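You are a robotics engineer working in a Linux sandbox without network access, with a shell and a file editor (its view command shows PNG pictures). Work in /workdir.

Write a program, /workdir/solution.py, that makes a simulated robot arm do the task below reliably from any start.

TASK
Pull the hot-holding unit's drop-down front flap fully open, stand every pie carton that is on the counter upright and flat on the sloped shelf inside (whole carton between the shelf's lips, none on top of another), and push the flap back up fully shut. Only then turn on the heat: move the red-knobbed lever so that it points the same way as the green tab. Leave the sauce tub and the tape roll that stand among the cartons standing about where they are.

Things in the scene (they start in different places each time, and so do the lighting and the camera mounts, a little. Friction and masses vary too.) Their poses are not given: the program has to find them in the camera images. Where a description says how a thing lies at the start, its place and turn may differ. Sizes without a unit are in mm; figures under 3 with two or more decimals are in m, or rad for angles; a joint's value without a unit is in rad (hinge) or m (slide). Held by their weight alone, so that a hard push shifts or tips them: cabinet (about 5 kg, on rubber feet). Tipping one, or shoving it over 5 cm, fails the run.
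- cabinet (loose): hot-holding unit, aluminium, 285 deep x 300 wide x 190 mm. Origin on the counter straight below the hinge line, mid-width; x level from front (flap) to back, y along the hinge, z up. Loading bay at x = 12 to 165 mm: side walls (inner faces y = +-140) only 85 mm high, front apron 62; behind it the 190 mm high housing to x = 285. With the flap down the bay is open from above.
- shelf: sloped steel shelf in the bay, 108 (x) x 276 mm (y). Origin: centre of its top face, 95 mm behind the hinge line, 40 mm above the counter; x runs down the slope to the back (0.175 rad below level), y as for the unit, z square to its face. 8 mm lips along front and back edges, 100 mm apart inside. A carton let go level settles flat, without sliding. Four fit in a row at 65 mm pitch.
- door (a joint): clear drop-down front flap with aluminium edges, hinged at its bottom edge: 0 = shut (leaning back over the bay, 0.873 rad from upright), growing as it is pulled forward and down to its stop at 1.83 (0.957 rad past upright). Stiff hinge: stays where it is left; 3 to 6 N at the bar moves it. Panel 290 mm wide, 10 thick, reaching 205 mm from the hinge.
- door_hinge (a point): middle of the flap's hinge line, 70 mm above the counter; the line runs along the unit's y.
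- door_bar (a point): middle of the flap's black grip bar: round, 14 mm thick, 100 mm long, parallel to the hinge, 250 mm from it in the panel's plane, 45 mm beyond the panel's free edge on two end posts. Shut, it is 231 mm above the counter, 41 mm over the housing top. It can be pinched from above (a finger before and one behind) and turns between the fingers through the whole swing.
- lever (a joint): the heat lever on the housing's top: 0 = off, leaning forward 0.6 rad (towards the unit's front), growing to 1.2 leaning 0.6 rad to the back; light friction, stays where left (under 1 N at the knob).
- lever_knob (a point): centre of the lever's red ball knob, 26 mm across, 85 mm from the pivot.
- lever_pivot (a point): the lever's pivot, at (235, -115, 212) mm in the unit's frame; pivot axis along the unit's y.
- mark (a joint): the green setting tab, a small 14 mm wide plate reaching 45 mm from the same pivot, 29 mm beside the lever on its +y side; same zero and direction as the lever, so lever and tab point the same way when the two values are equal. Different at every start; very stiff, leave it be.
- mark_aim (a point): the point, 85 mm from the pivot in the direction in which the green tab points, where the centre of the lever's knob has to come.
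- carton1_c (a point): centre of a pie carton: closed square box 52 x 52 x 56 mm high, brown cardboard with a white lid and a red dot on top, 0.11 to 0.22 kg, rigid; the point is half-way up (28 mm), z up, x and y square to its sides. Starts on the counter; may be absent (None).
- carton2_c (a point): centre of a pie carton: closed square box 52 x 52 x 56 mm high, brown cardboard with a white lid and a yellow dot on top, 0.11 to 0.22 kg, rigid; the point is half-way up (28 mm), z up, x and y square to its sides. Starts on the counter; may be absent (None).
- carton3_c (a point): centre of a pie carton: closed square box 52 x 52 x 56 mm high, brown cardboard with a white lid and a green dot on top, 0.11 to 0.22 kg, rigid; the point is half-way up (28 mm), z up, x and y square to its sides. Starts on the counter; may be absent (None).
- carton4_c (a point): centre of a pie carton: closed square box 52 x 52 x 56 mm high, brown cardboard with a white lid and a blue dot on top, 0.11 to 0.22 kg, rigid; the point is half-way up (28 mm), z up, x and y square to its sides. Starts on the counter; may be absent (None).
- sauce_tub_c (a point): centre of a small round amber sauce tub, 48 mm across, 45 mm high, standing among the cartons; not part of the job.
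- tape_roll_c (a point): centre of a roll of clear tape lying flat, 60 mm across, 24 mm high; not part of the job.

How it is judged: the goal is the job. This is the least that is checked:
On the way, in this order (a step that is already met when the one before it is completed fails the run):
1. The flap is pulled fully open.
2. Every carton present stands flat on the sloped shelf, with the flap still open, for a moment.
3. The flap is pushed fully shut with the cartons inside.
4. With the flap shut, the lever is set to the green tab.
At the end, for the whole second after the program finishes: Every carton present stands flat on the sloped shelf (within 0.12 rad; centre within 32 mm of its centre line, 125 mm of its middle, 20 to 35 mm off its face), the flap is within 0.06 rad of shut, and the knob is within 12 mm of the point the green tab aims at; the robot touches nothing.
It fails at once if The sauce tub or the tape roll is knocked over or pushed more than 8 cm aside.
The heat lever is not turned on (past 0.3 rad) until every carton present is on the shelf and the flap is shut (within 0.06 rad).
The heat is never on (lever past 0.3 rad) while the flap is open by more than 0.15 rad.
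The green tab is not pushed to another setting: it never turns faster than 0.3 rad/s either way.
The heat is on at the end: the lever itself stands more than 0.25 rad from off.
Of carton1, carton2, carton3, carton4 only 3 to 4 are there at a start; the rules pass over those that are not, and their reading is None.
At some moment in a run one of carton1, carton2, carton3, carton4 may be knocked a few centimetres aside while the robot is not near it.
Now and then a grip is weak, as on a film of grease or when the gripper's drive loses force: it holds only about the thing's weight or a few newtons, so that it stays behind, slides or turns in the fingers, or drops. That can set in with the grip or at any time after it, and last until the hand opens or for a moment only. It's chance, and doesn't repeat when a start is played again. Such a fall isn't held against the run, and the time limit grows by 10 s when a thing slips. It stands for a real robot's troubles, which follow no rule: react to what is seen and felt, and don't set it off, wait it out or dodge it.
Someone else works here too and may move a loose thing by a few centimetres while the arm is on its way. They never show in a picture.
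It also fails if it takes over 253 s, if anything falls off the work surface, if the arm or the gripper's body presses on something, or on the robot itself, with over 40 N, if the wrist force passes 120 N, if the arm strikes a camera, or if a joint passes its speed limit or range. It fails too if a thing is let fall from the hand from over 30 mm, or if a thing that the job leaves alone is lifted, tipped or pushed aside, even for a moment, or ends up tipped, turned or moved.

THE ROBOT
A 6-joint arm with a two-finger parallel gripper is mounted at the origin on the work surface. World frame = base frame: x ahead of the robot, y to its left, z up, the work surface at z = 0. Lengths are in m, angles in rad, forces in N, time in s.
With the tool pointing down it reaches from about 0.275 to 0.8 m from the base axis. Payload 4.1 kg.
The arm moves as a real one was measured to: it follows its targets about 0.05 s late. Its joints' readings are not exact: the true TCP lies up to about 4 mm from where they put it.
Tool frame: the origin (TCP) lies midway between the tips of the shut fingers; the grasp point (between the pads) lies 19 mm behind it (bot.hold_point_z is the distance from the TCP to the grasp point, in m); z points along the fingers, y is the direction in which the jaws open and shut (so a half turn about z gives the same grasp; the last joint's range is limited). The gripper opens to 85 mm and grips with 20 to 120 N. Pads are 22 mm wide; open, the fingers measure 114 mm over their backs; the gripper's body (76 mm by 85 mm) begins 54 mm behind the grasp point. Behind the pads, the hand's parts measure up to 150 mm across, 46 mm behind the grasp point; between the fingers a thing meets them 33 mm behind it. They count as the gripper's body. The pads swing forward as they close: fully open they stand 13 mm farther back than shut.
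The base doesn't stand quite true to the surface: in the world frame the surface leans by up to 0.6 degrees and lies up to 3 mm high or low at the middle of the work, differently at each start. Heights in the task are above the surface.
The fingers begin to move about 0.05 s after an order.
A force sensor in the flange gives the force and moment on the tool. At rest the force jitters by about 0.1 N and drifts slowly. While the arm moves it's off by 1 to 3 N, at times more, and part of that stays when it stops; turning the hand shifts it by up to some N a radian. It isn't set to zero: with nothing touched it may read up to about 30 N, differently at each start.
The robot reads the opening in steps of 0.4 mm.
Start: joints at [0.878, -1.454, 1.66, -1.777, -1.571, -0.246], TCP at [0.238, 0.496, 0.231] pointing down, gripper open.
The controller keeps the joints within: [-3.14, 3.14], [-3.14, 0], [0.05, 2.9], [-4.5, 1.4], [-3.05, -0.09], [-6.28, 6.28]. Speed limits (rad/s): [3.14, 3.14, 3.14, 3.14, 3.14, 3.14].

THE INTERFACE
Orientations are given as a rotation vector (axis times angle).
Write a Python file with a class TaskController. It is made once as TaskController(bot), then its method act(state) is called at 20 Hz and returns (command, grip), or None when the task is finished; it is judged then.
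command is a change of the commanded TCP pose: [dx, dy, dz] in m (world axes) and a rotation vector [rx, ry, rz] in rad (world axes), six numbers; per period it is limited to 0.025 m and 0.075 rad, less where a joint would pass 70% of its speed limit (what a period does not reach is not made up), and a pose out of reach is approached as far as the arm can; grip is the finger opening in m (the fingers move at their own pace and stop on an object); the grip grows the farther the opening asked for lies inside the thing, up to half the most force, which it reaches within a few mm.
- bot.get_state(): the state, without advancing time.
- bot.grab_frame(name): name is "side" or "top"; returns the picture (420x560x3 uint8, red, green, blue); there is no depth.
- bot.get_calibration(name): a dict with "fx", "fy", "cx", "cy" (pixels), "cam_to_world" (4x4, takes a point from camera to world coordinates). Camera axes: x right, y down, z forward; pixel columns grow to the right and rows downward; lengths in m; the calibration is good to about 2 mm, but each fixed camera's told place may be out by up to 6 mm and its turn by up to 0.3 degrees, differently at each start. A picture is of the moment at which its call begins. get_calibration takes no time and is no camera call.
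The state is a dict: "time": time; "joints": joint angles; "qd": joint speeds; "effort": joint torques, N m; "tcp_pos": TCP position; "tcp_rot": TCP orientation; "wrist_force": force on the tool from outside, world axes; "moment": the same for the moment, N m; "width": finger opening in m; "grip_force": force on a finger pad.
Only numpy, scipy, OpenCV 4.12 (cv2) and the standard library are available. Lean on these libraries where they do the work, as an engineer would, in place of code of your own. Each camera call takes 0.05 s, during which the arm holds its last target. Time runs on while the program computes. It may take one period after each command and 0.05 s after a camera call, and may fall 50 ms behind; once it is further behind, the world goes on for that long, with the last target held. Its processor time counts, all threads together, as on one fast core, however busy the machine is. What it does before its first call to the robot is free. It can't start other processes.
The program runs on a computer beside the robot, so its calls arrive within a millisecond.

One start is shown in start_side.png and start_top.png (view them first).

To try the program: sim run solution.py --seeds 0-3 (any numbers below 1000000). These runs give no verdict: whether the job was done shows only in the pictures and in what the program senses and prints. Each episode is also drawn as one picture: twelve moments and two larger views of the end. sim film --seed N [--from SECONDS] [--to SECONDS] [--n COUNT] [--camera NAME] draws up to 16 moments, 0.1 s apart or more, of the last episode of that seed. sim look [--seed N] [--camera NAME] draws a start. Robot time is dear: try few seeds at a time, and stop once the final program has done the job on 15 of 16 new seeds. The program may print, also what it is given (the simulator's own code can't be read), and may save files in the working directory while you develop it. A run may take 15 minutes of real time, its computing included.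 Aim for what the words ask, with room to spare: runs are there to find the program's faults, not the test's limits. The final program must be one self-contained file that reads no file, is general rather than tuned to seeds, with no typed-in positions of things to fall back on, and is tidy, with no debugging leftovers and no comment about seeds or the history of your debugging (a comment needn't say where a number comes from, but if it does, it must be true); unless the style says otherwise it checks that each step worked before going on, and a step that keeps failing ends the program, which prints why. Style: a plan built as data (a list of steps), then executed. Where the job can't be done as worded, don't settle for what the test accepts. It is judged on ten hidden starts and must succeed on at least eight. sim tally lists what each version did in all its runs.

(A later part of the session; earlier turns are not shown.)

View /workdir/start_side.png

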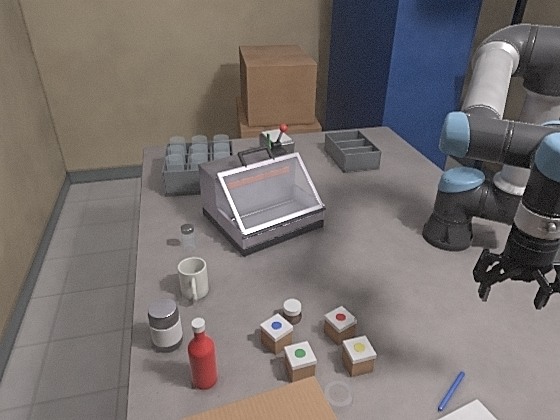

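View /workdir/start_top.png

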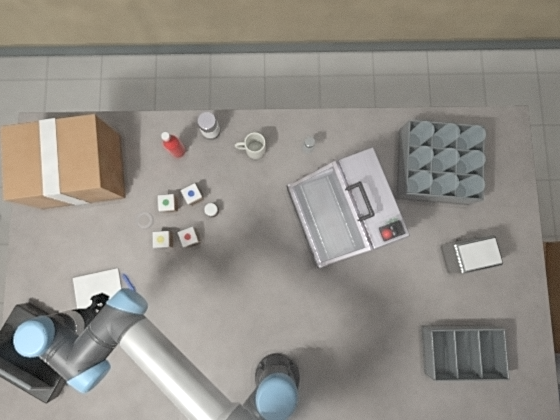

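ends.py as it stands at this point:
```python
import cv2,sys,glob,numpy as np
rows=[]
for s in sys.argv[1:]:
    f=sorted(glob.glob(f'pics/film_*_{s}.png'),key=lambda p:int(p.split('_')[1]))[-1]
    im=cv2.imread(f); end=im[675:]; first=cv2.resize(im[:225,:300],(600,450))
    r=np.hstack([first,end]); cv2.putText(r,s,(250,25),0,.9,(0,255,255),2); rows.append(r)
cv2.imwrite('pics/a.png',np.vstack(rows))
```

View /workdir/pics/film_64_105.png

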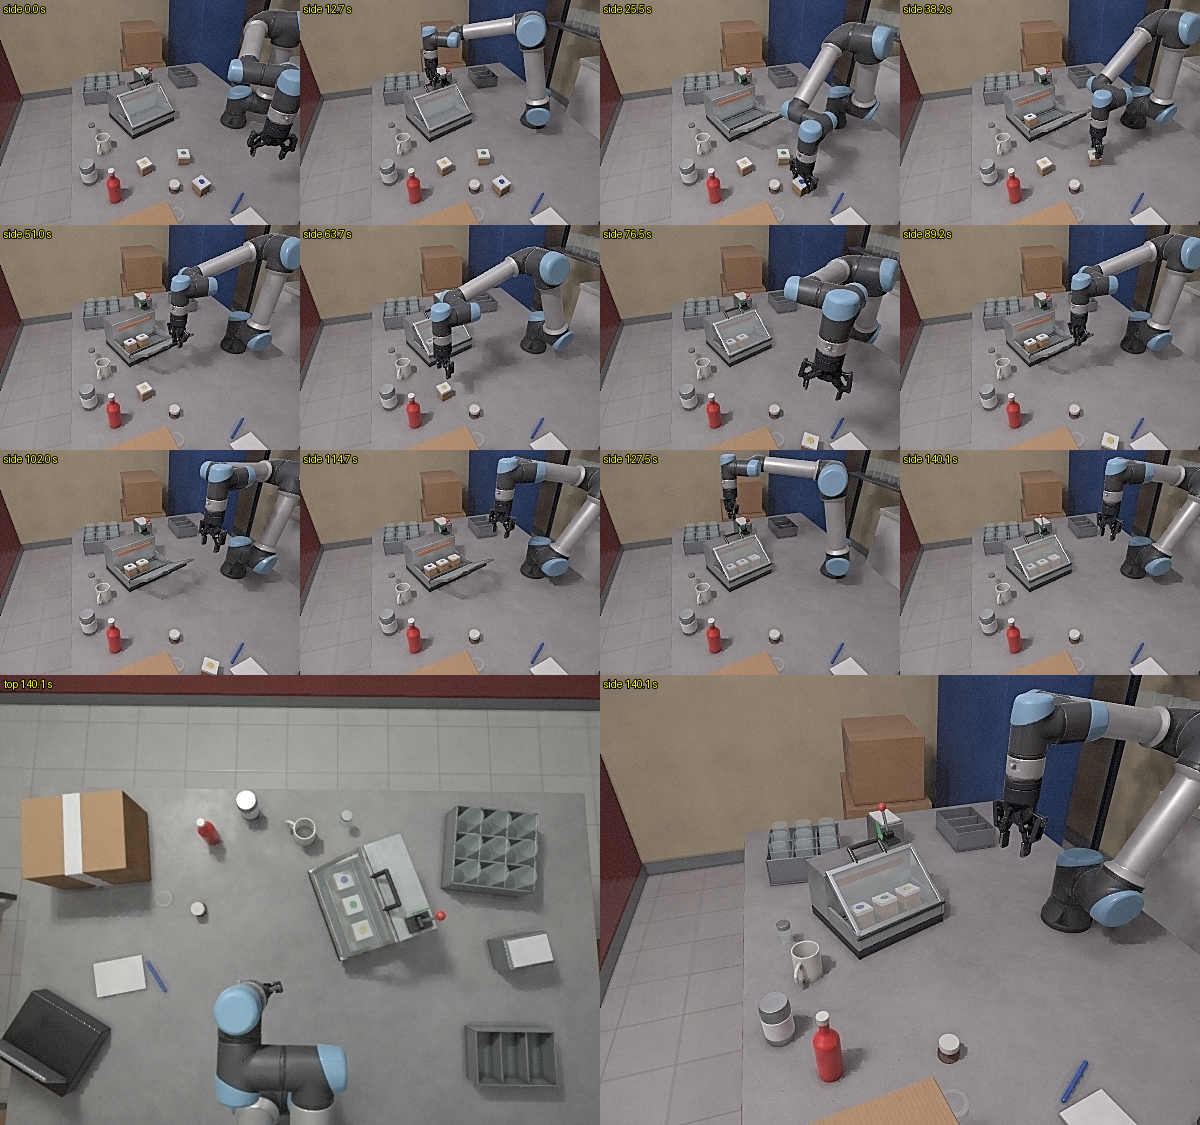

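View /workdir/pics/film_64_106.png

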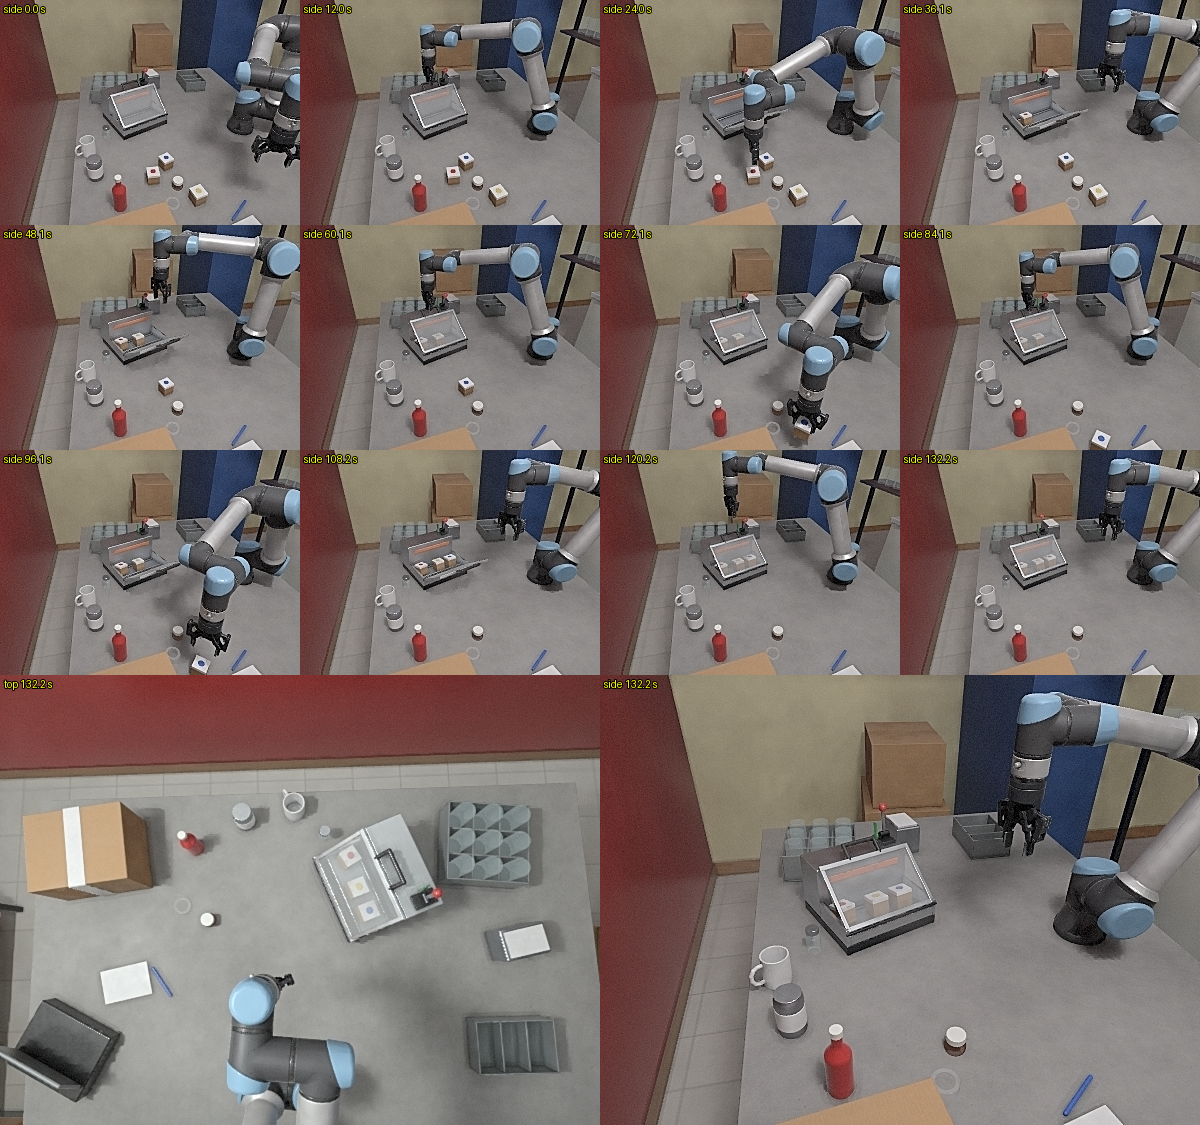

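```bash
cd /workdir && sim run solution.py --seeds 108-111 2>&1 | tail -60; python3 ends.py 104 107 108; cp pics/a.png pics/b.png; python3 ends.py 109 110 111
```

View /workdir/pics/b.png

View /workdir/pics/a.png

```text
seed 108: ran (116.07 s, 2.72 s of it while the program computed)
  peaks (forces smoothed over 0.04 s; joint_speed as a share of its limit): {'wrist_N': 14.92, 'joint_speed': 0.38}; upsets: ['carton1 was moved 27 mm at 18.8 s', 'carton2 knocked at 48.6 s']
  printed:
    68.6 s, load carton 4: the fingers got no firm hold of the blue carton
    76.6 s, load carton 4: the fingers got no firm hold of the blue carton
    Seen on the shelf: blue, green, red, yellow. Flap at 0.000, lever at 0.696, tab at 0.689 rad.
    Done.
seed 109: ran (87.29 s, 2.44 s of it while the program computed)
  peaks (forces smoothed over 0.04 s; joint_speed as a share of its limit): {'wrist_N': 16.24, 'joint_speed': 0.41}
  printed:
    Seen on the shelf: blue, green, yellow. Flap at 0.004, lever at 1.016, tab at 1.007 rad.
    Done.
seed 110: ran (86.86 s, 2.36 s of it while the program computed)
  peaks (forces smoothed over 0.04 s; joint_speed as a share of its limit): {'wrist_N': 16.93, 'joint_speed': 0.35}; upsets: ['carton2 knocked at 46.5 s']
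  printed:
    Seen on the shelf: green, red, yellow. Flap at 0.006, lever at 1.032, tab at 1.049 rad.
    Done.
seed 111: ran (131.58 s, 3.38 s of it while the program computed)
  peaks (forces smoothed over 0.04 s; joint_speed as a share of its limit): {'wrist_N': 18.53, 'joint_speed': 0.35}; upsets: ['carton1 knocked at 11.6 s']
  printed:
    Seen on the shelf: green, red, yellow. Flap at 0.000, lever at 1.104, tab at 1.112 rad.
    Done.
seed 108 drawn, picture: /workdir/pics/film_68_108.png
seed 109 drawn, picture: /workdir/pics/film_68_109.png
seed 110 drawn, picture: /workdir/pics/film_68_110.png
seed 111 drawn, picture: /workdir/pics/film_68_111.png
4 run
```

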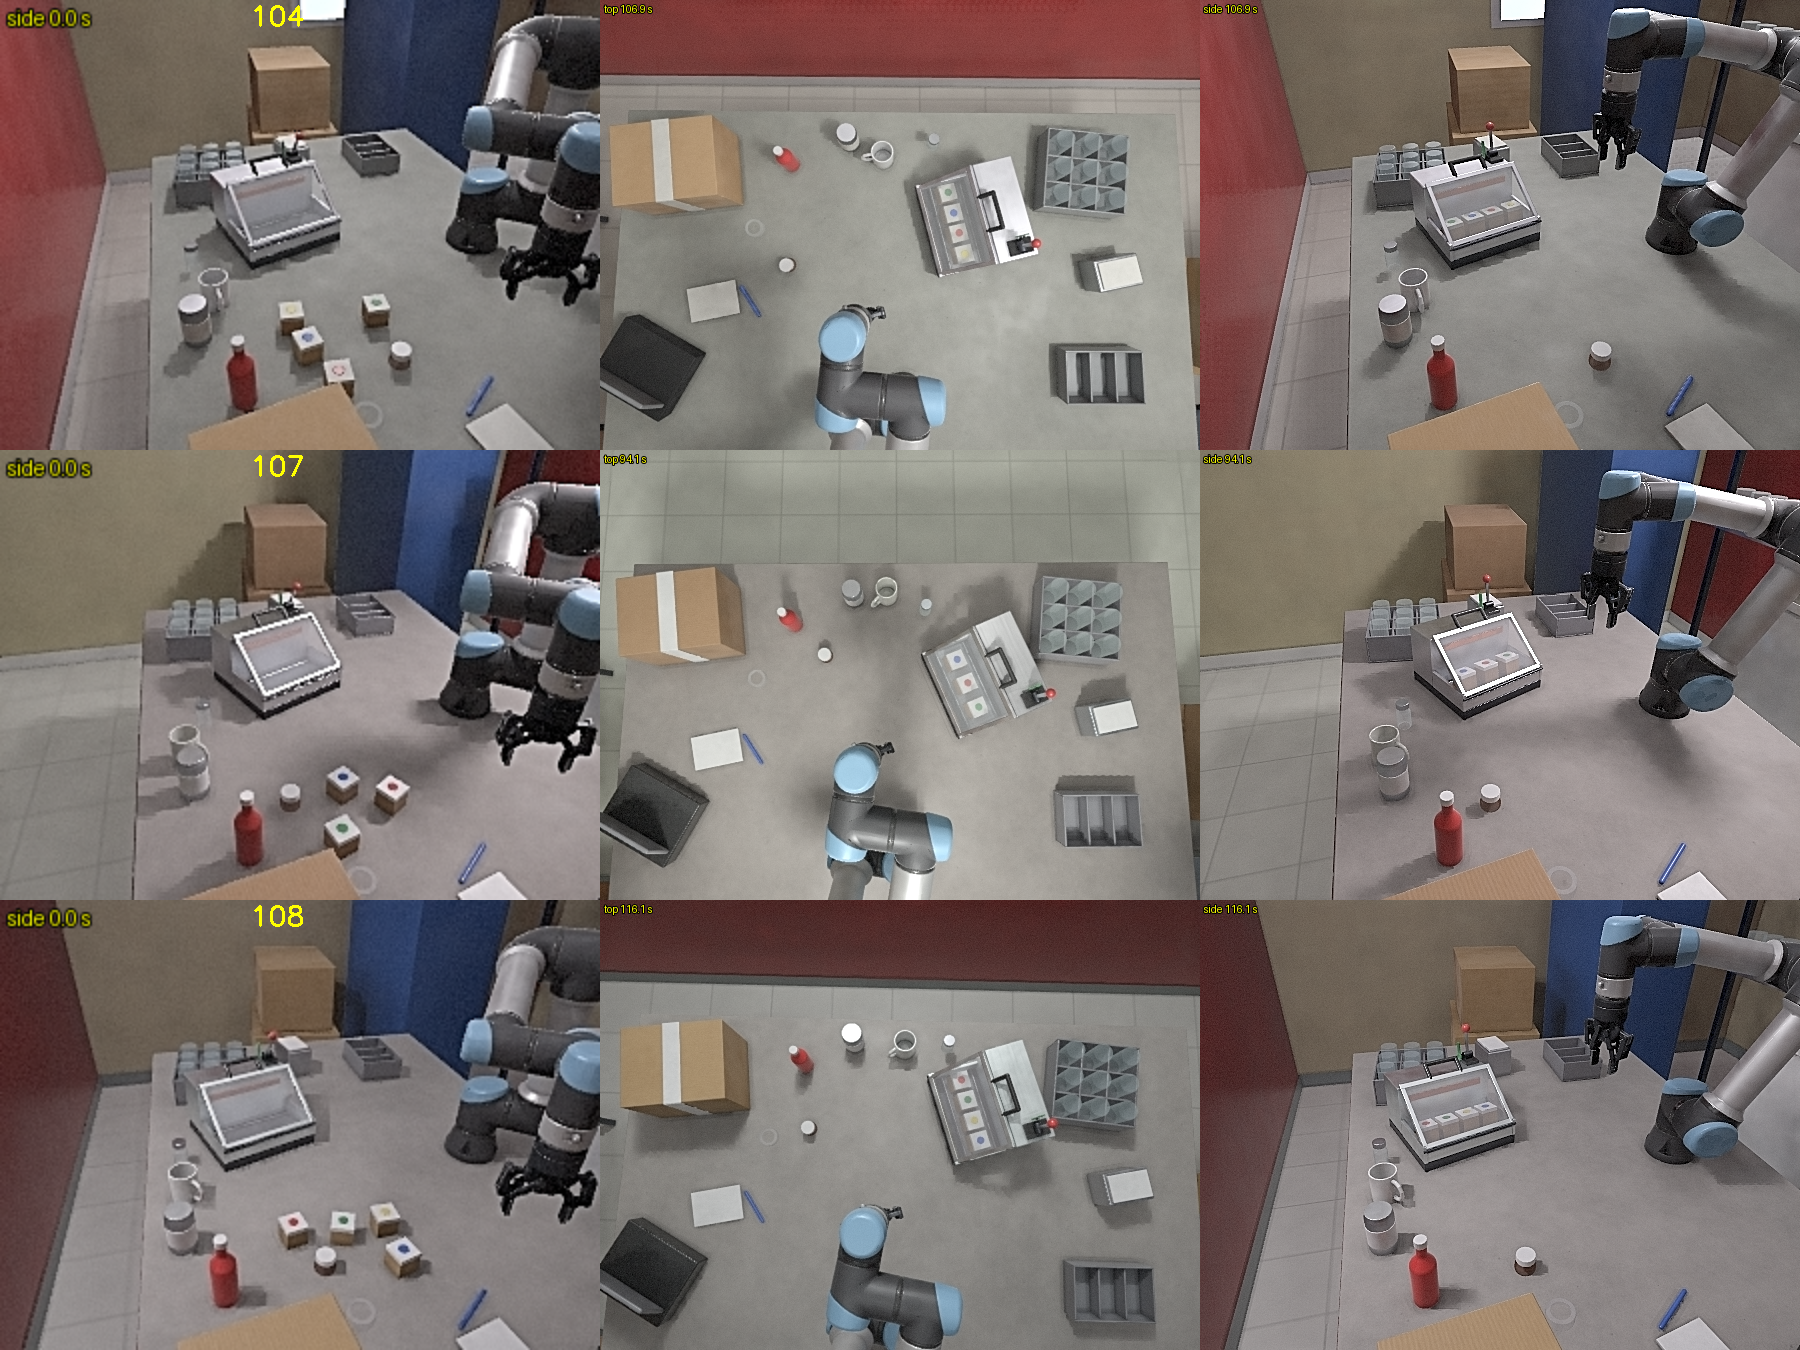

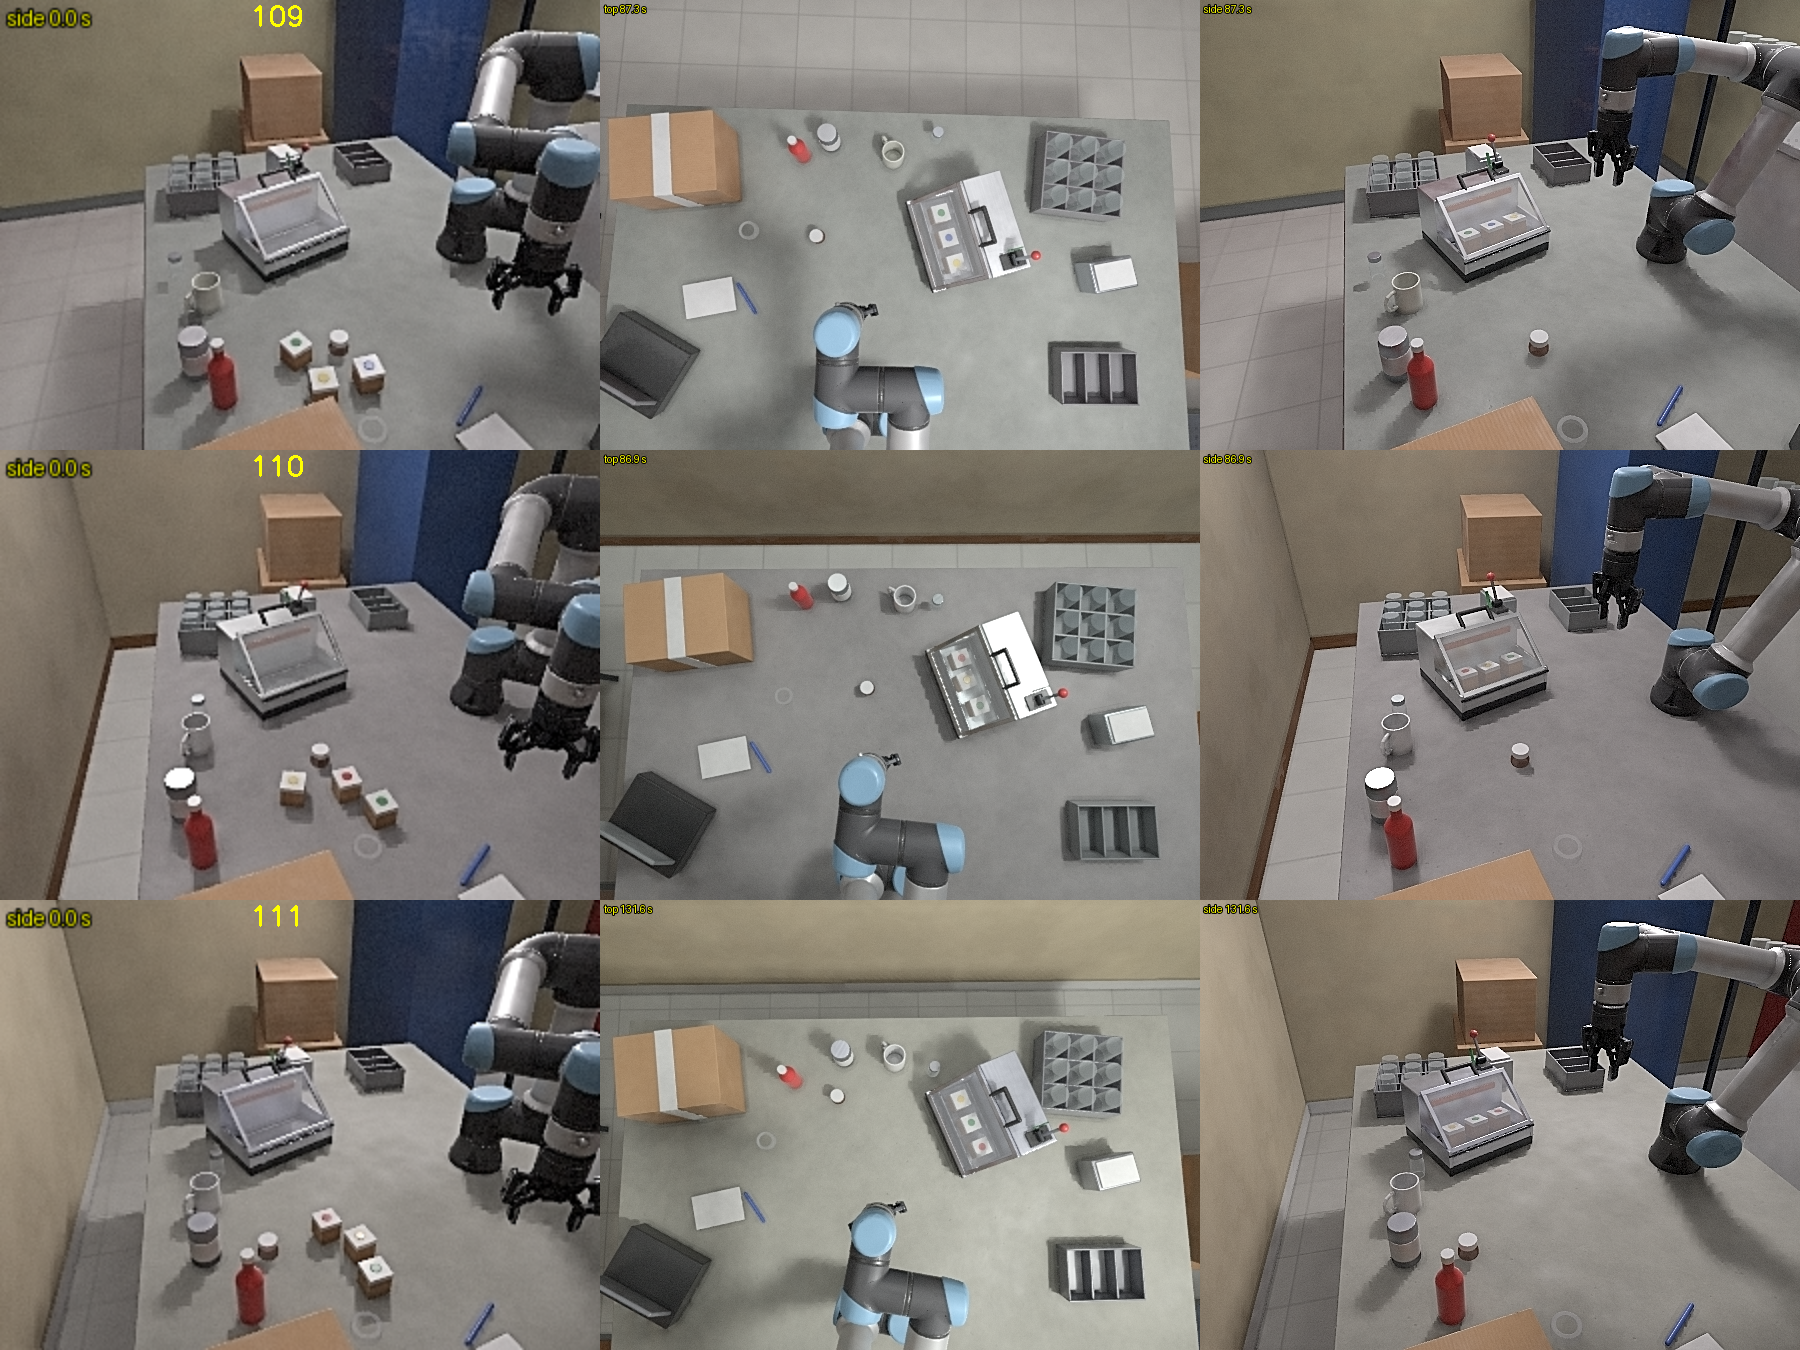

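```bash
cd /workdir && sim film --seed 108 --from 65 --to 85 --n 16 --camera side; sim run solution.py --seeds 112-115 2>&1 | tail -60
```

```text
picture: /workdir/pics/part_2_108.png
seed 112: ran (100.22 s, 2.67 s of it while the program computed)
  peaks (forces smoothed over 0.04 s; joint_speed as a share of its limit): {'wrist_N': 15.79, 'joint_speed': 0.37}; upsets: ['carton1 knocked at 48.4 s']
  printed:
    Seen on the shelf: blue, green, red, yellow. Flap at 0.000, lever at 0.800, tab at 0.806 rad.
    Done.
seed 113: ran (85.16 s, 2.16 s of it while the program computed)
  peaks (forces smoothed over 0.04 s; joint_speed as a share of its limit): {'wrist_N': 16.42, 'joint_speed': 0.35}
  printed:
    Seen on the shelf: blue, green, yellow. Flap at -0.021, lever at 0.492, tab at 0.512 rad.
    Done.
seed 114: ran (99.55 s, 2.6 s of it while the program computed)
  peaks (forces smoothed over 0.04 s; joint_speed as a share of its limit): {'wrist_N': 15.39, 'joint_speed': 0.48}; upsets: ['carton1 knocked at 8.0 s']
  printed:
    Seen on the shelf: blue, green, red, yellow. Flap at 0.000, lever at 0.632, tab at 0.634 rad.
    Done.
seed 115: ran (115.71 s, 2.96 s of it while the program computed)
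  peaks (forces smoothed over 0.04 s; joint_speed as a share of its limit): {'wrist_N': 16.29, 'joint_speed': 0.4}; upsets: ['carton1 knocked at 30.7 s']
  printed:
    26.8 s, load carton 1: the fingers got no firm hold of the yellow carton
    34.3 s, load carton 1: the fingers got no firm hold of the yellow carton
    Seen on the shelf: blue, green, red, yellow. Flap at -0.003, lever at 0.872, tab at 0.877 rad.
    Done.
seed 112 drawn, picture: /workdir/pics/film_72_112.png
seed 113 drawn, picture: /workdir/pics/film_72_113.png
seed 114 drawn, picture: /workdir/pics/film_72_114.png
seed 115 drawn, picture: /workdir/pics/film_72_115.png
4 run
```

View /workdir/pics/part_2_108.png

```bash
cd /workdir && python3 ends.py 112 113 114 115; sim tally; md5sum solution.py; sim film --seed 115 --from 24 --to 42 --n 16 --camera side
```

View /workdir/pics/a.png

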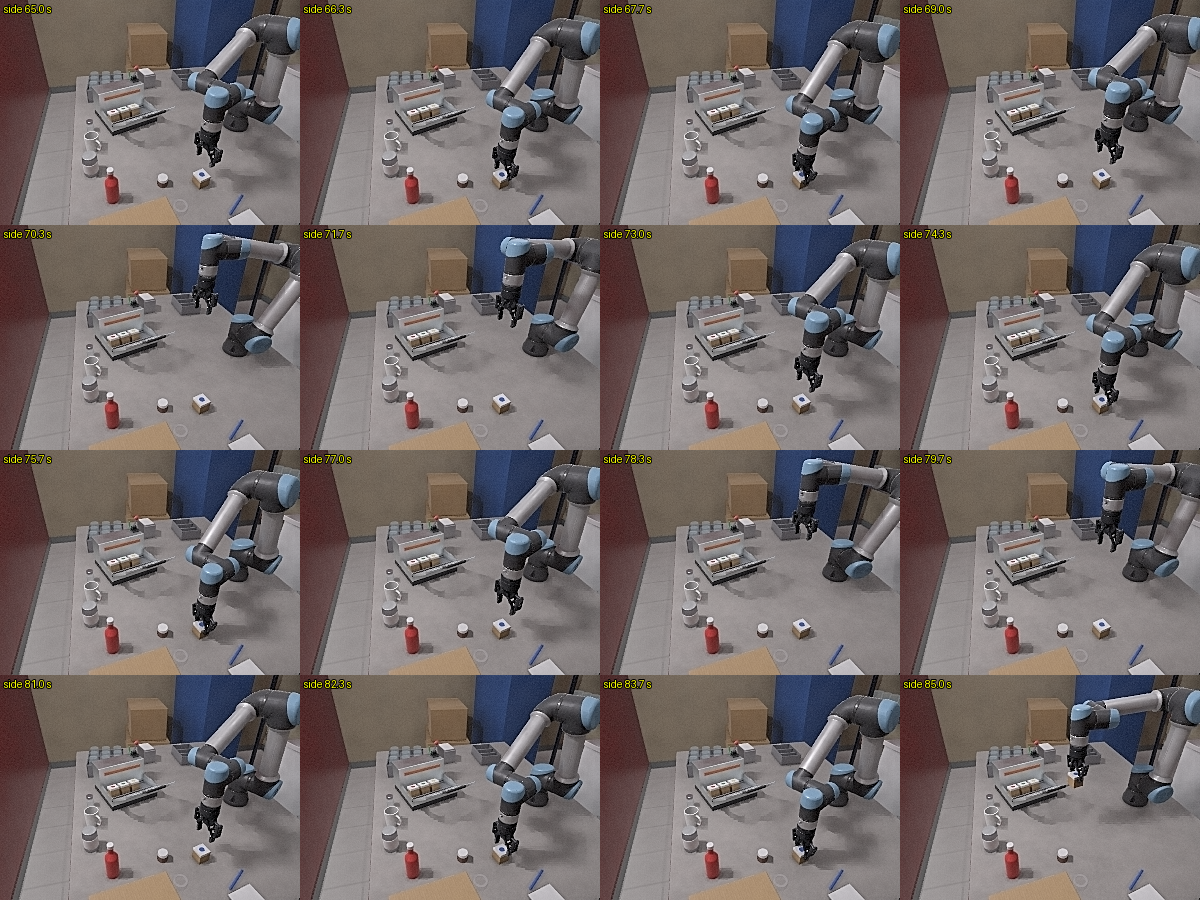

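```text
version 1, probe.py: 24 runs, on seeds 0-23; peak wrist force 0 N, highest fall 0 mm, largest shift of a thing to be left alone 0 mm
version 2, dev.py: 2 runs, on seeds 0-1; peak wrist force 0 N, highest fall 0 mm, largest shift of a thing to be left alone 0 mm
version 3, dev.py: 2 runs, on seeds 0-1; peak wrist force 2 N, highest fall 0 mm, largest shift of a thing to be left alone 0 mm
version 4, dev.py: 2 runs, on seeds 0-1; peak wrist force 17 N, highest fall 0 mm, largest shift of a thing to be left alone 0 mm
version 5, dev.py: 4 runs, on seeds 2-5; peak wrist force 16 N, highest fall 1 mm, largest shift of a thing to be left alone 0 mm
version 6, dev.py: 8 runs, on seeds 10-17; peak wrist force 43 N, highest fall 4 mm, largest shift of a thing to be left alone 0 mm
version 7, drop.py: 4 runs, on seeds 20-23; peak wrist force 16 N, highest fall 185 mm, largest shift of a thing to be left alone 0 mm
version 8, drop.py: 4 runs, on seeds 11,20-21,23; peak wrist force 16 N, highest fall 186 mm, largest shift of a thing to be left alone 0 mm
version 9, drop.py: 4 runs, on seeds 3-4,21,23; peak wrist force 18 N, highest fall 74 mm, largest shift of a thing to be left alone 0 mm
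version 10, drop.py: 2 runs, on seeds 21,23; peak wrist force 18 N, highest fall 174 mm, largest shift of a thing to be left alone 0 mm
version 11, solution.py as it stands: 16 runs, on seeds 100-115; peak wrist force 18 N, highest fall 1 mm, largest shift of a thing to be left alone 0 mm
7035d3563db8697e6571330a5bf2bdf6  solution.py
picture: /workdir/pics/part_3_115.png
```

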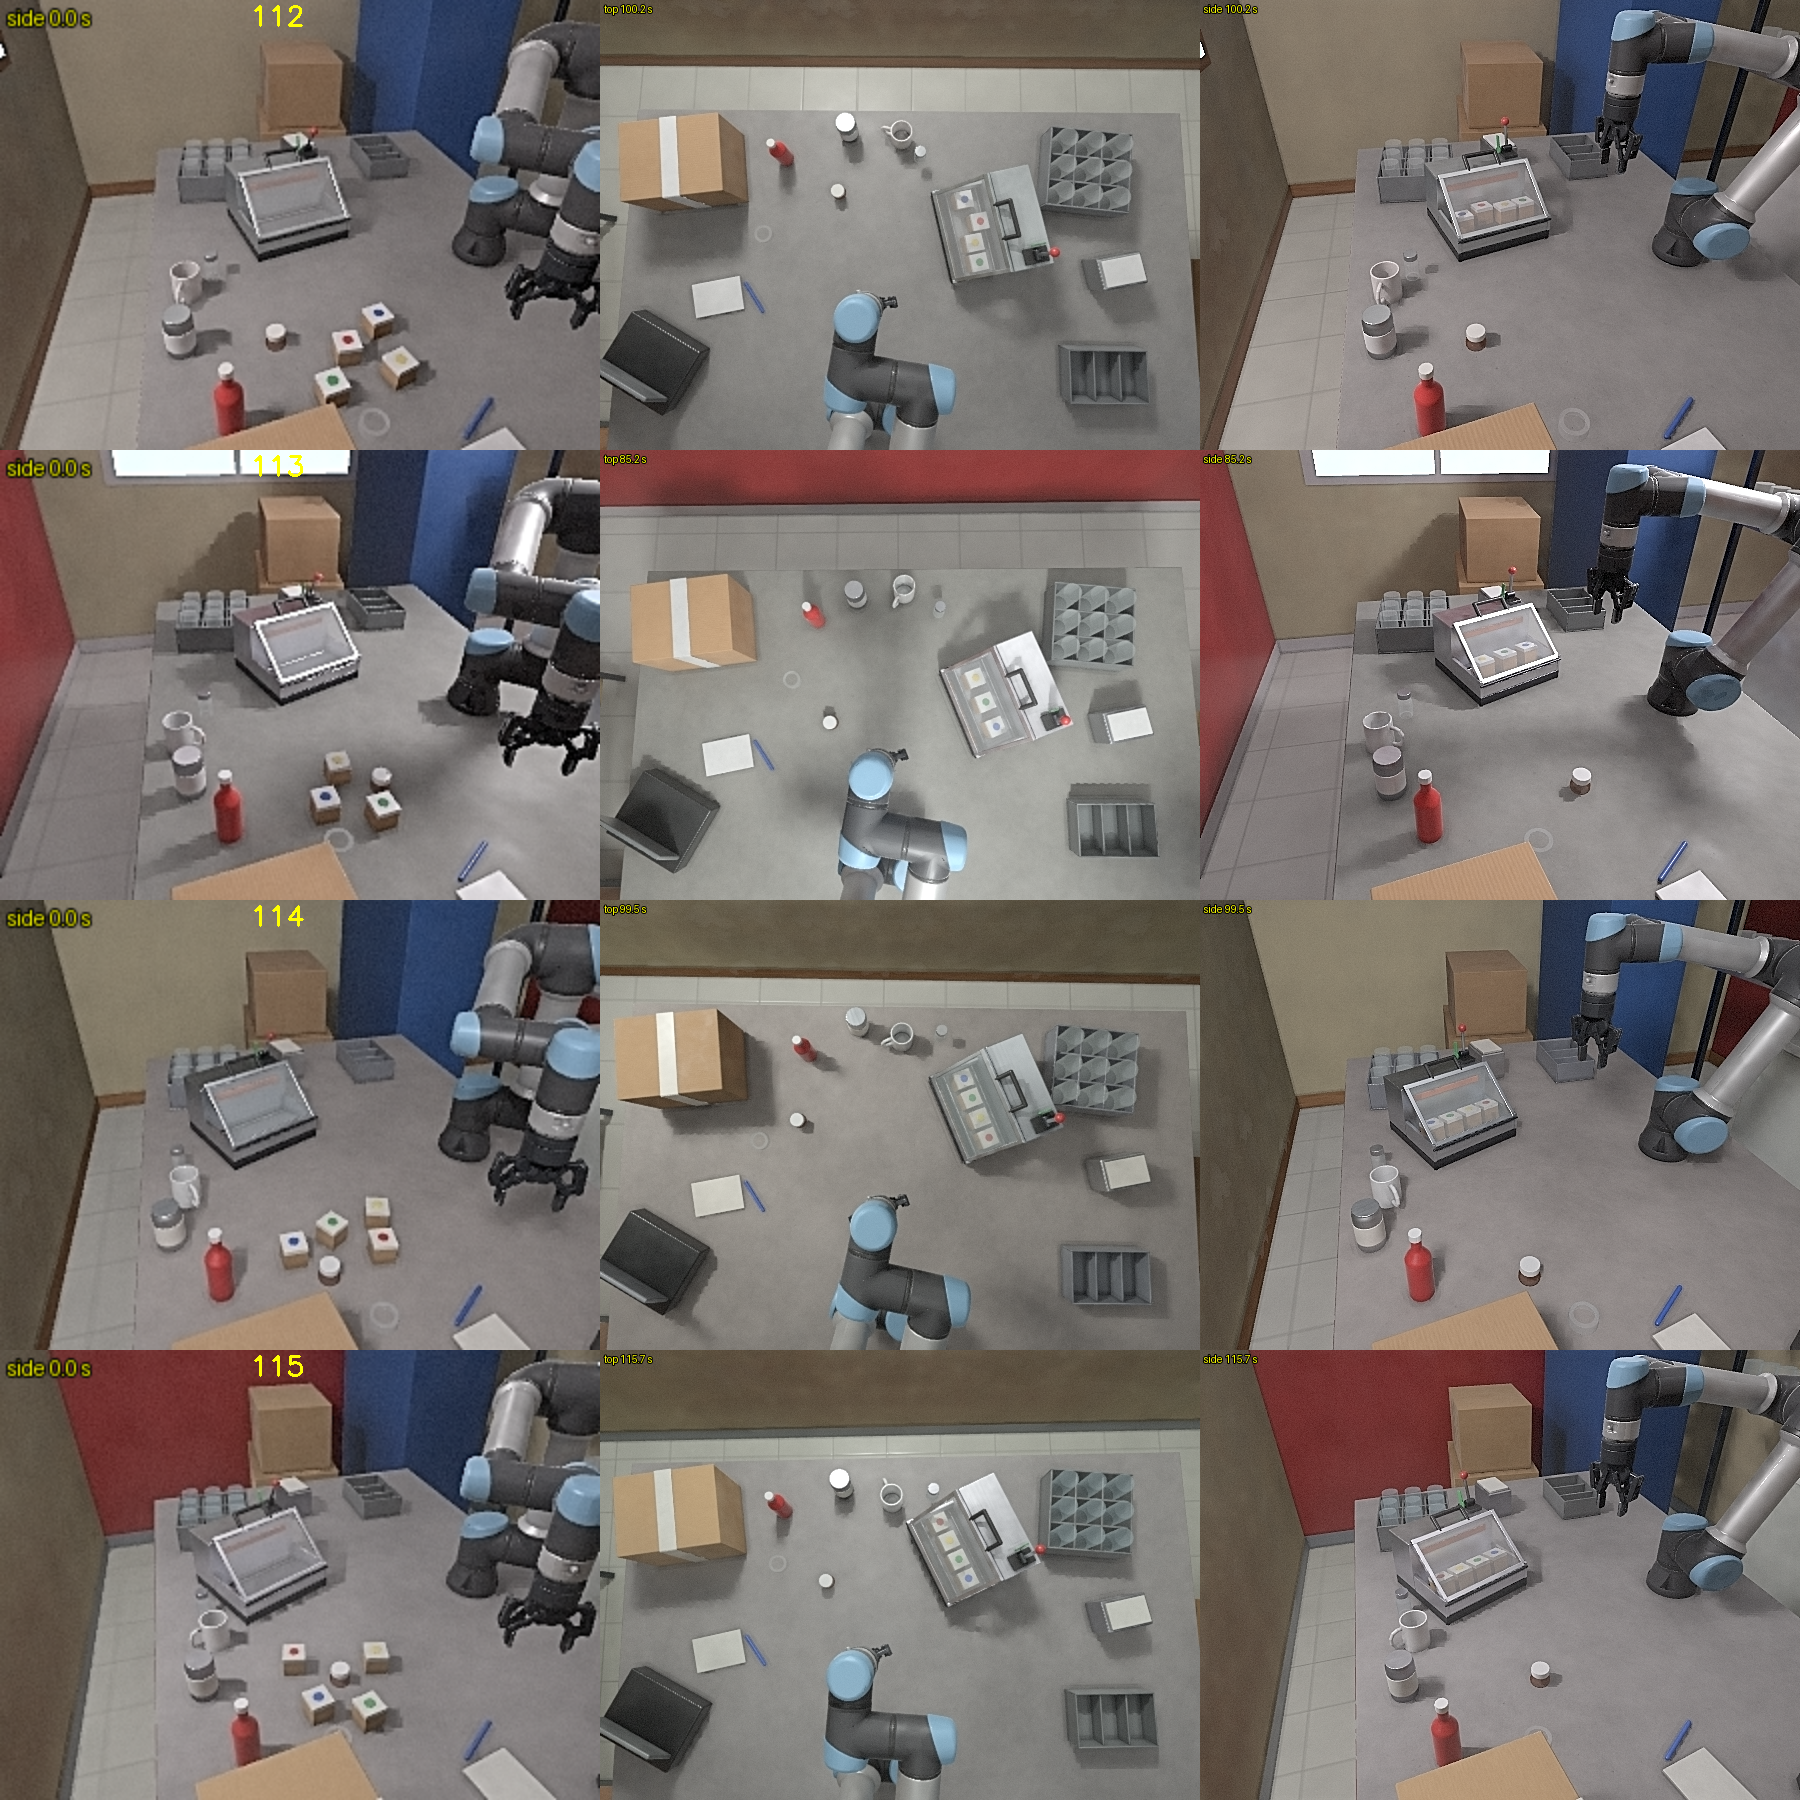

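View /workdir/pics/part_3_115.png

View /workdir/pics/film_68_111.png

```bash
cd /workdir && grep -nE "open\(|pickle|seed|print\(|^import|^from" solution.py; python3 - <<'EOF'
import ast,re
s=open('solution.py').read(); t=ast.parse(s)
names=set()
for n in ast.walk(t):
    if isinstance(n,(ast.FunctionDef,ast.ClassDef)): names.add(n.name)
for n in t.body:
    if isinstance(n,ast.Assign):
        for x in ast.walk(n.targets[0]):
            if isinstance(x,ast.Name): names.add(x.id)
print('used once only:',[n for n in names if len(re.findall(r'\b'+n+r'\b',s))<2])
EOF
wc -l solution.py
```

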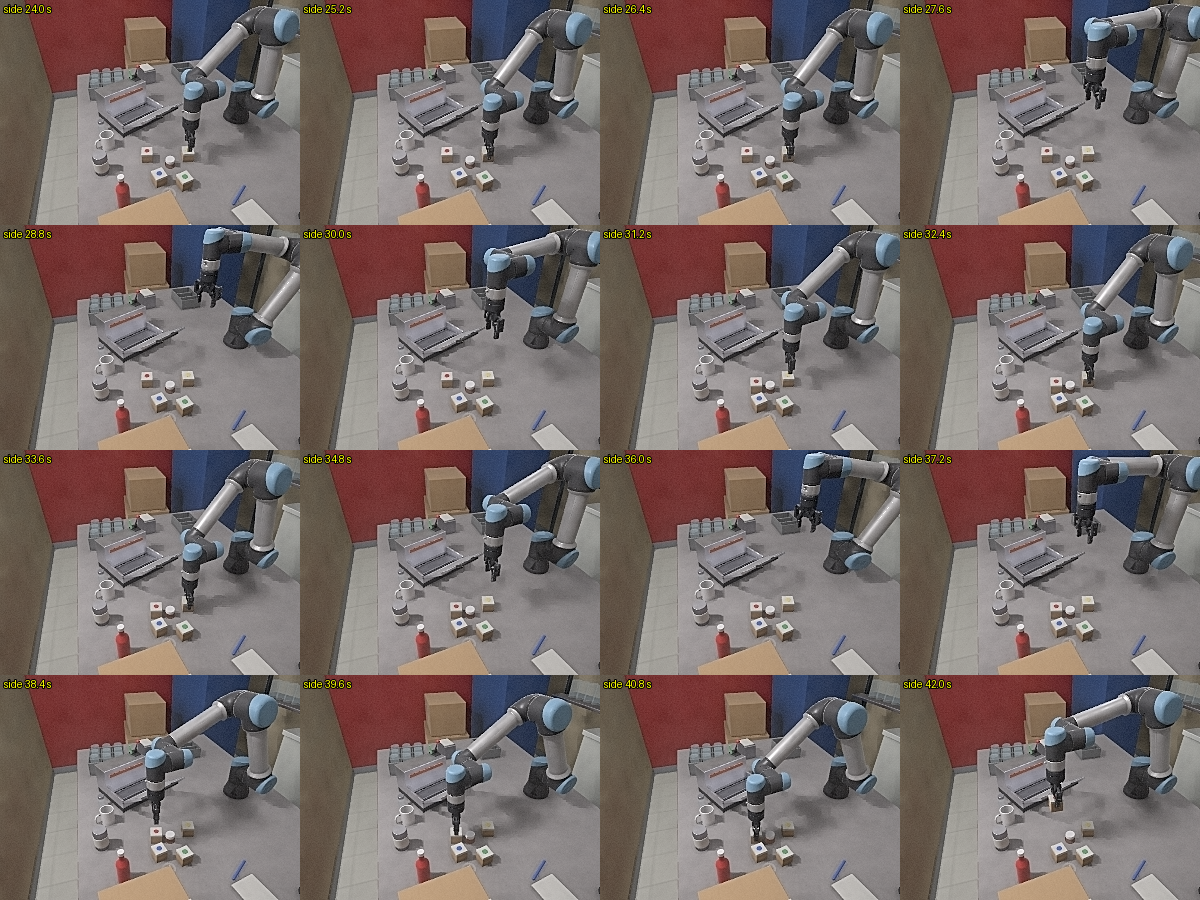

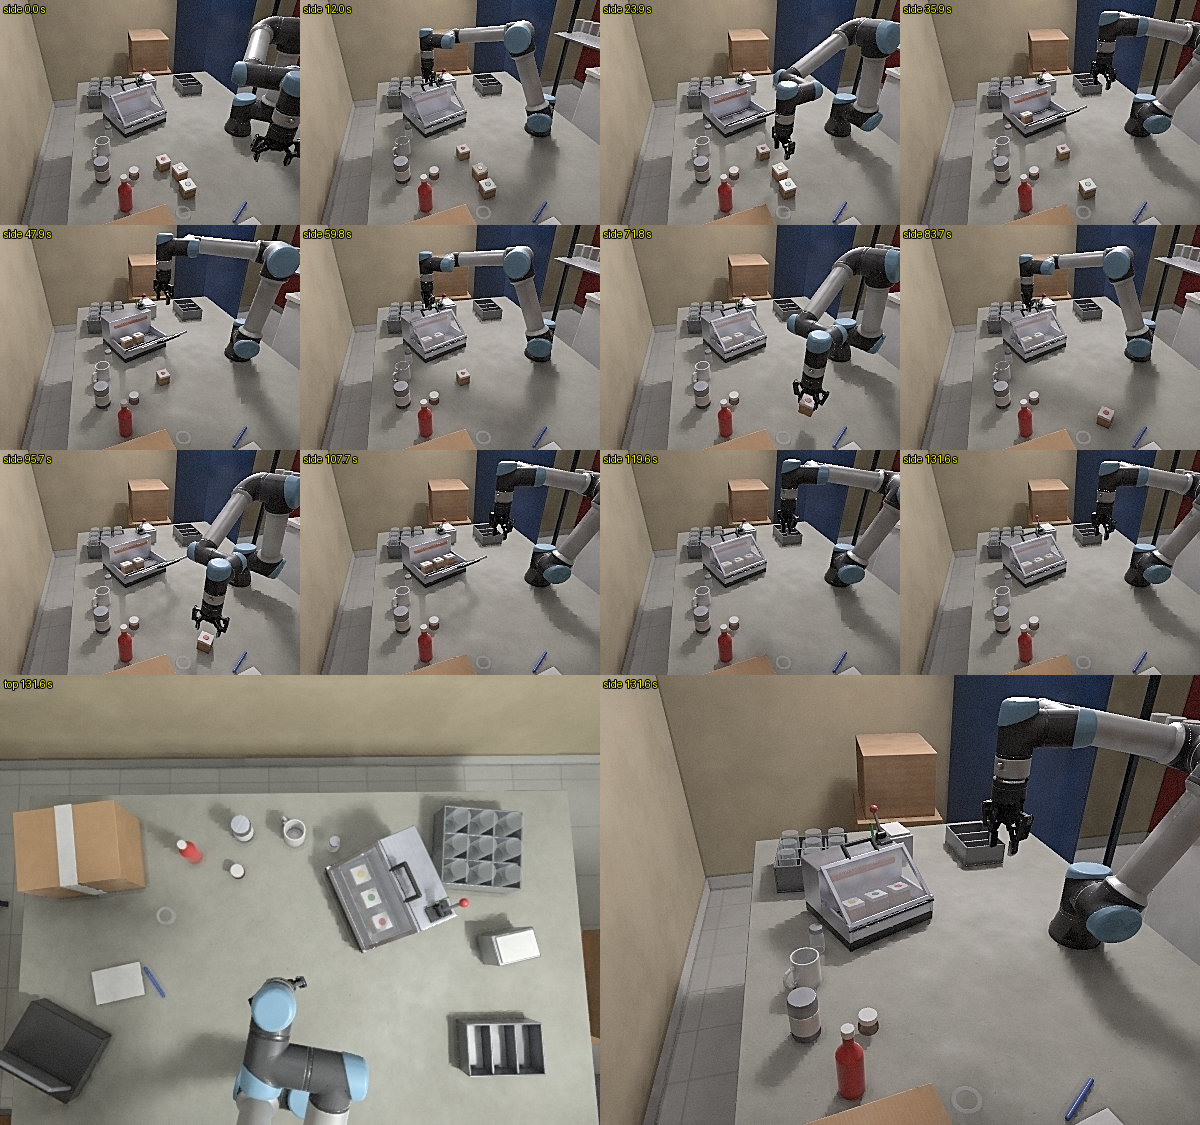

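```text
9:from collections import namedtuple
10:from itertools import product
12:import cv2
13:import numpy as np
14:from scipy.ndimage import map_coordinates, maximum_filter
15:from scipy.optimize import least_squares, minimize
16:from scipy.spatial.transform import Rotation
1413:        print(f"Seen on the shelf: {', '.join(sorted(scene.cartons))}.",
1469:                    print(f"{self.job.arm.state['time']:.1f} s, {step.name}: {trouble}")
1471:                print(f"Stopped: could not {step.name} in {TRIES} tries.")
1473:        print("Done.")
used once only: ['TaskController', 'act']
1477 solution.py
```

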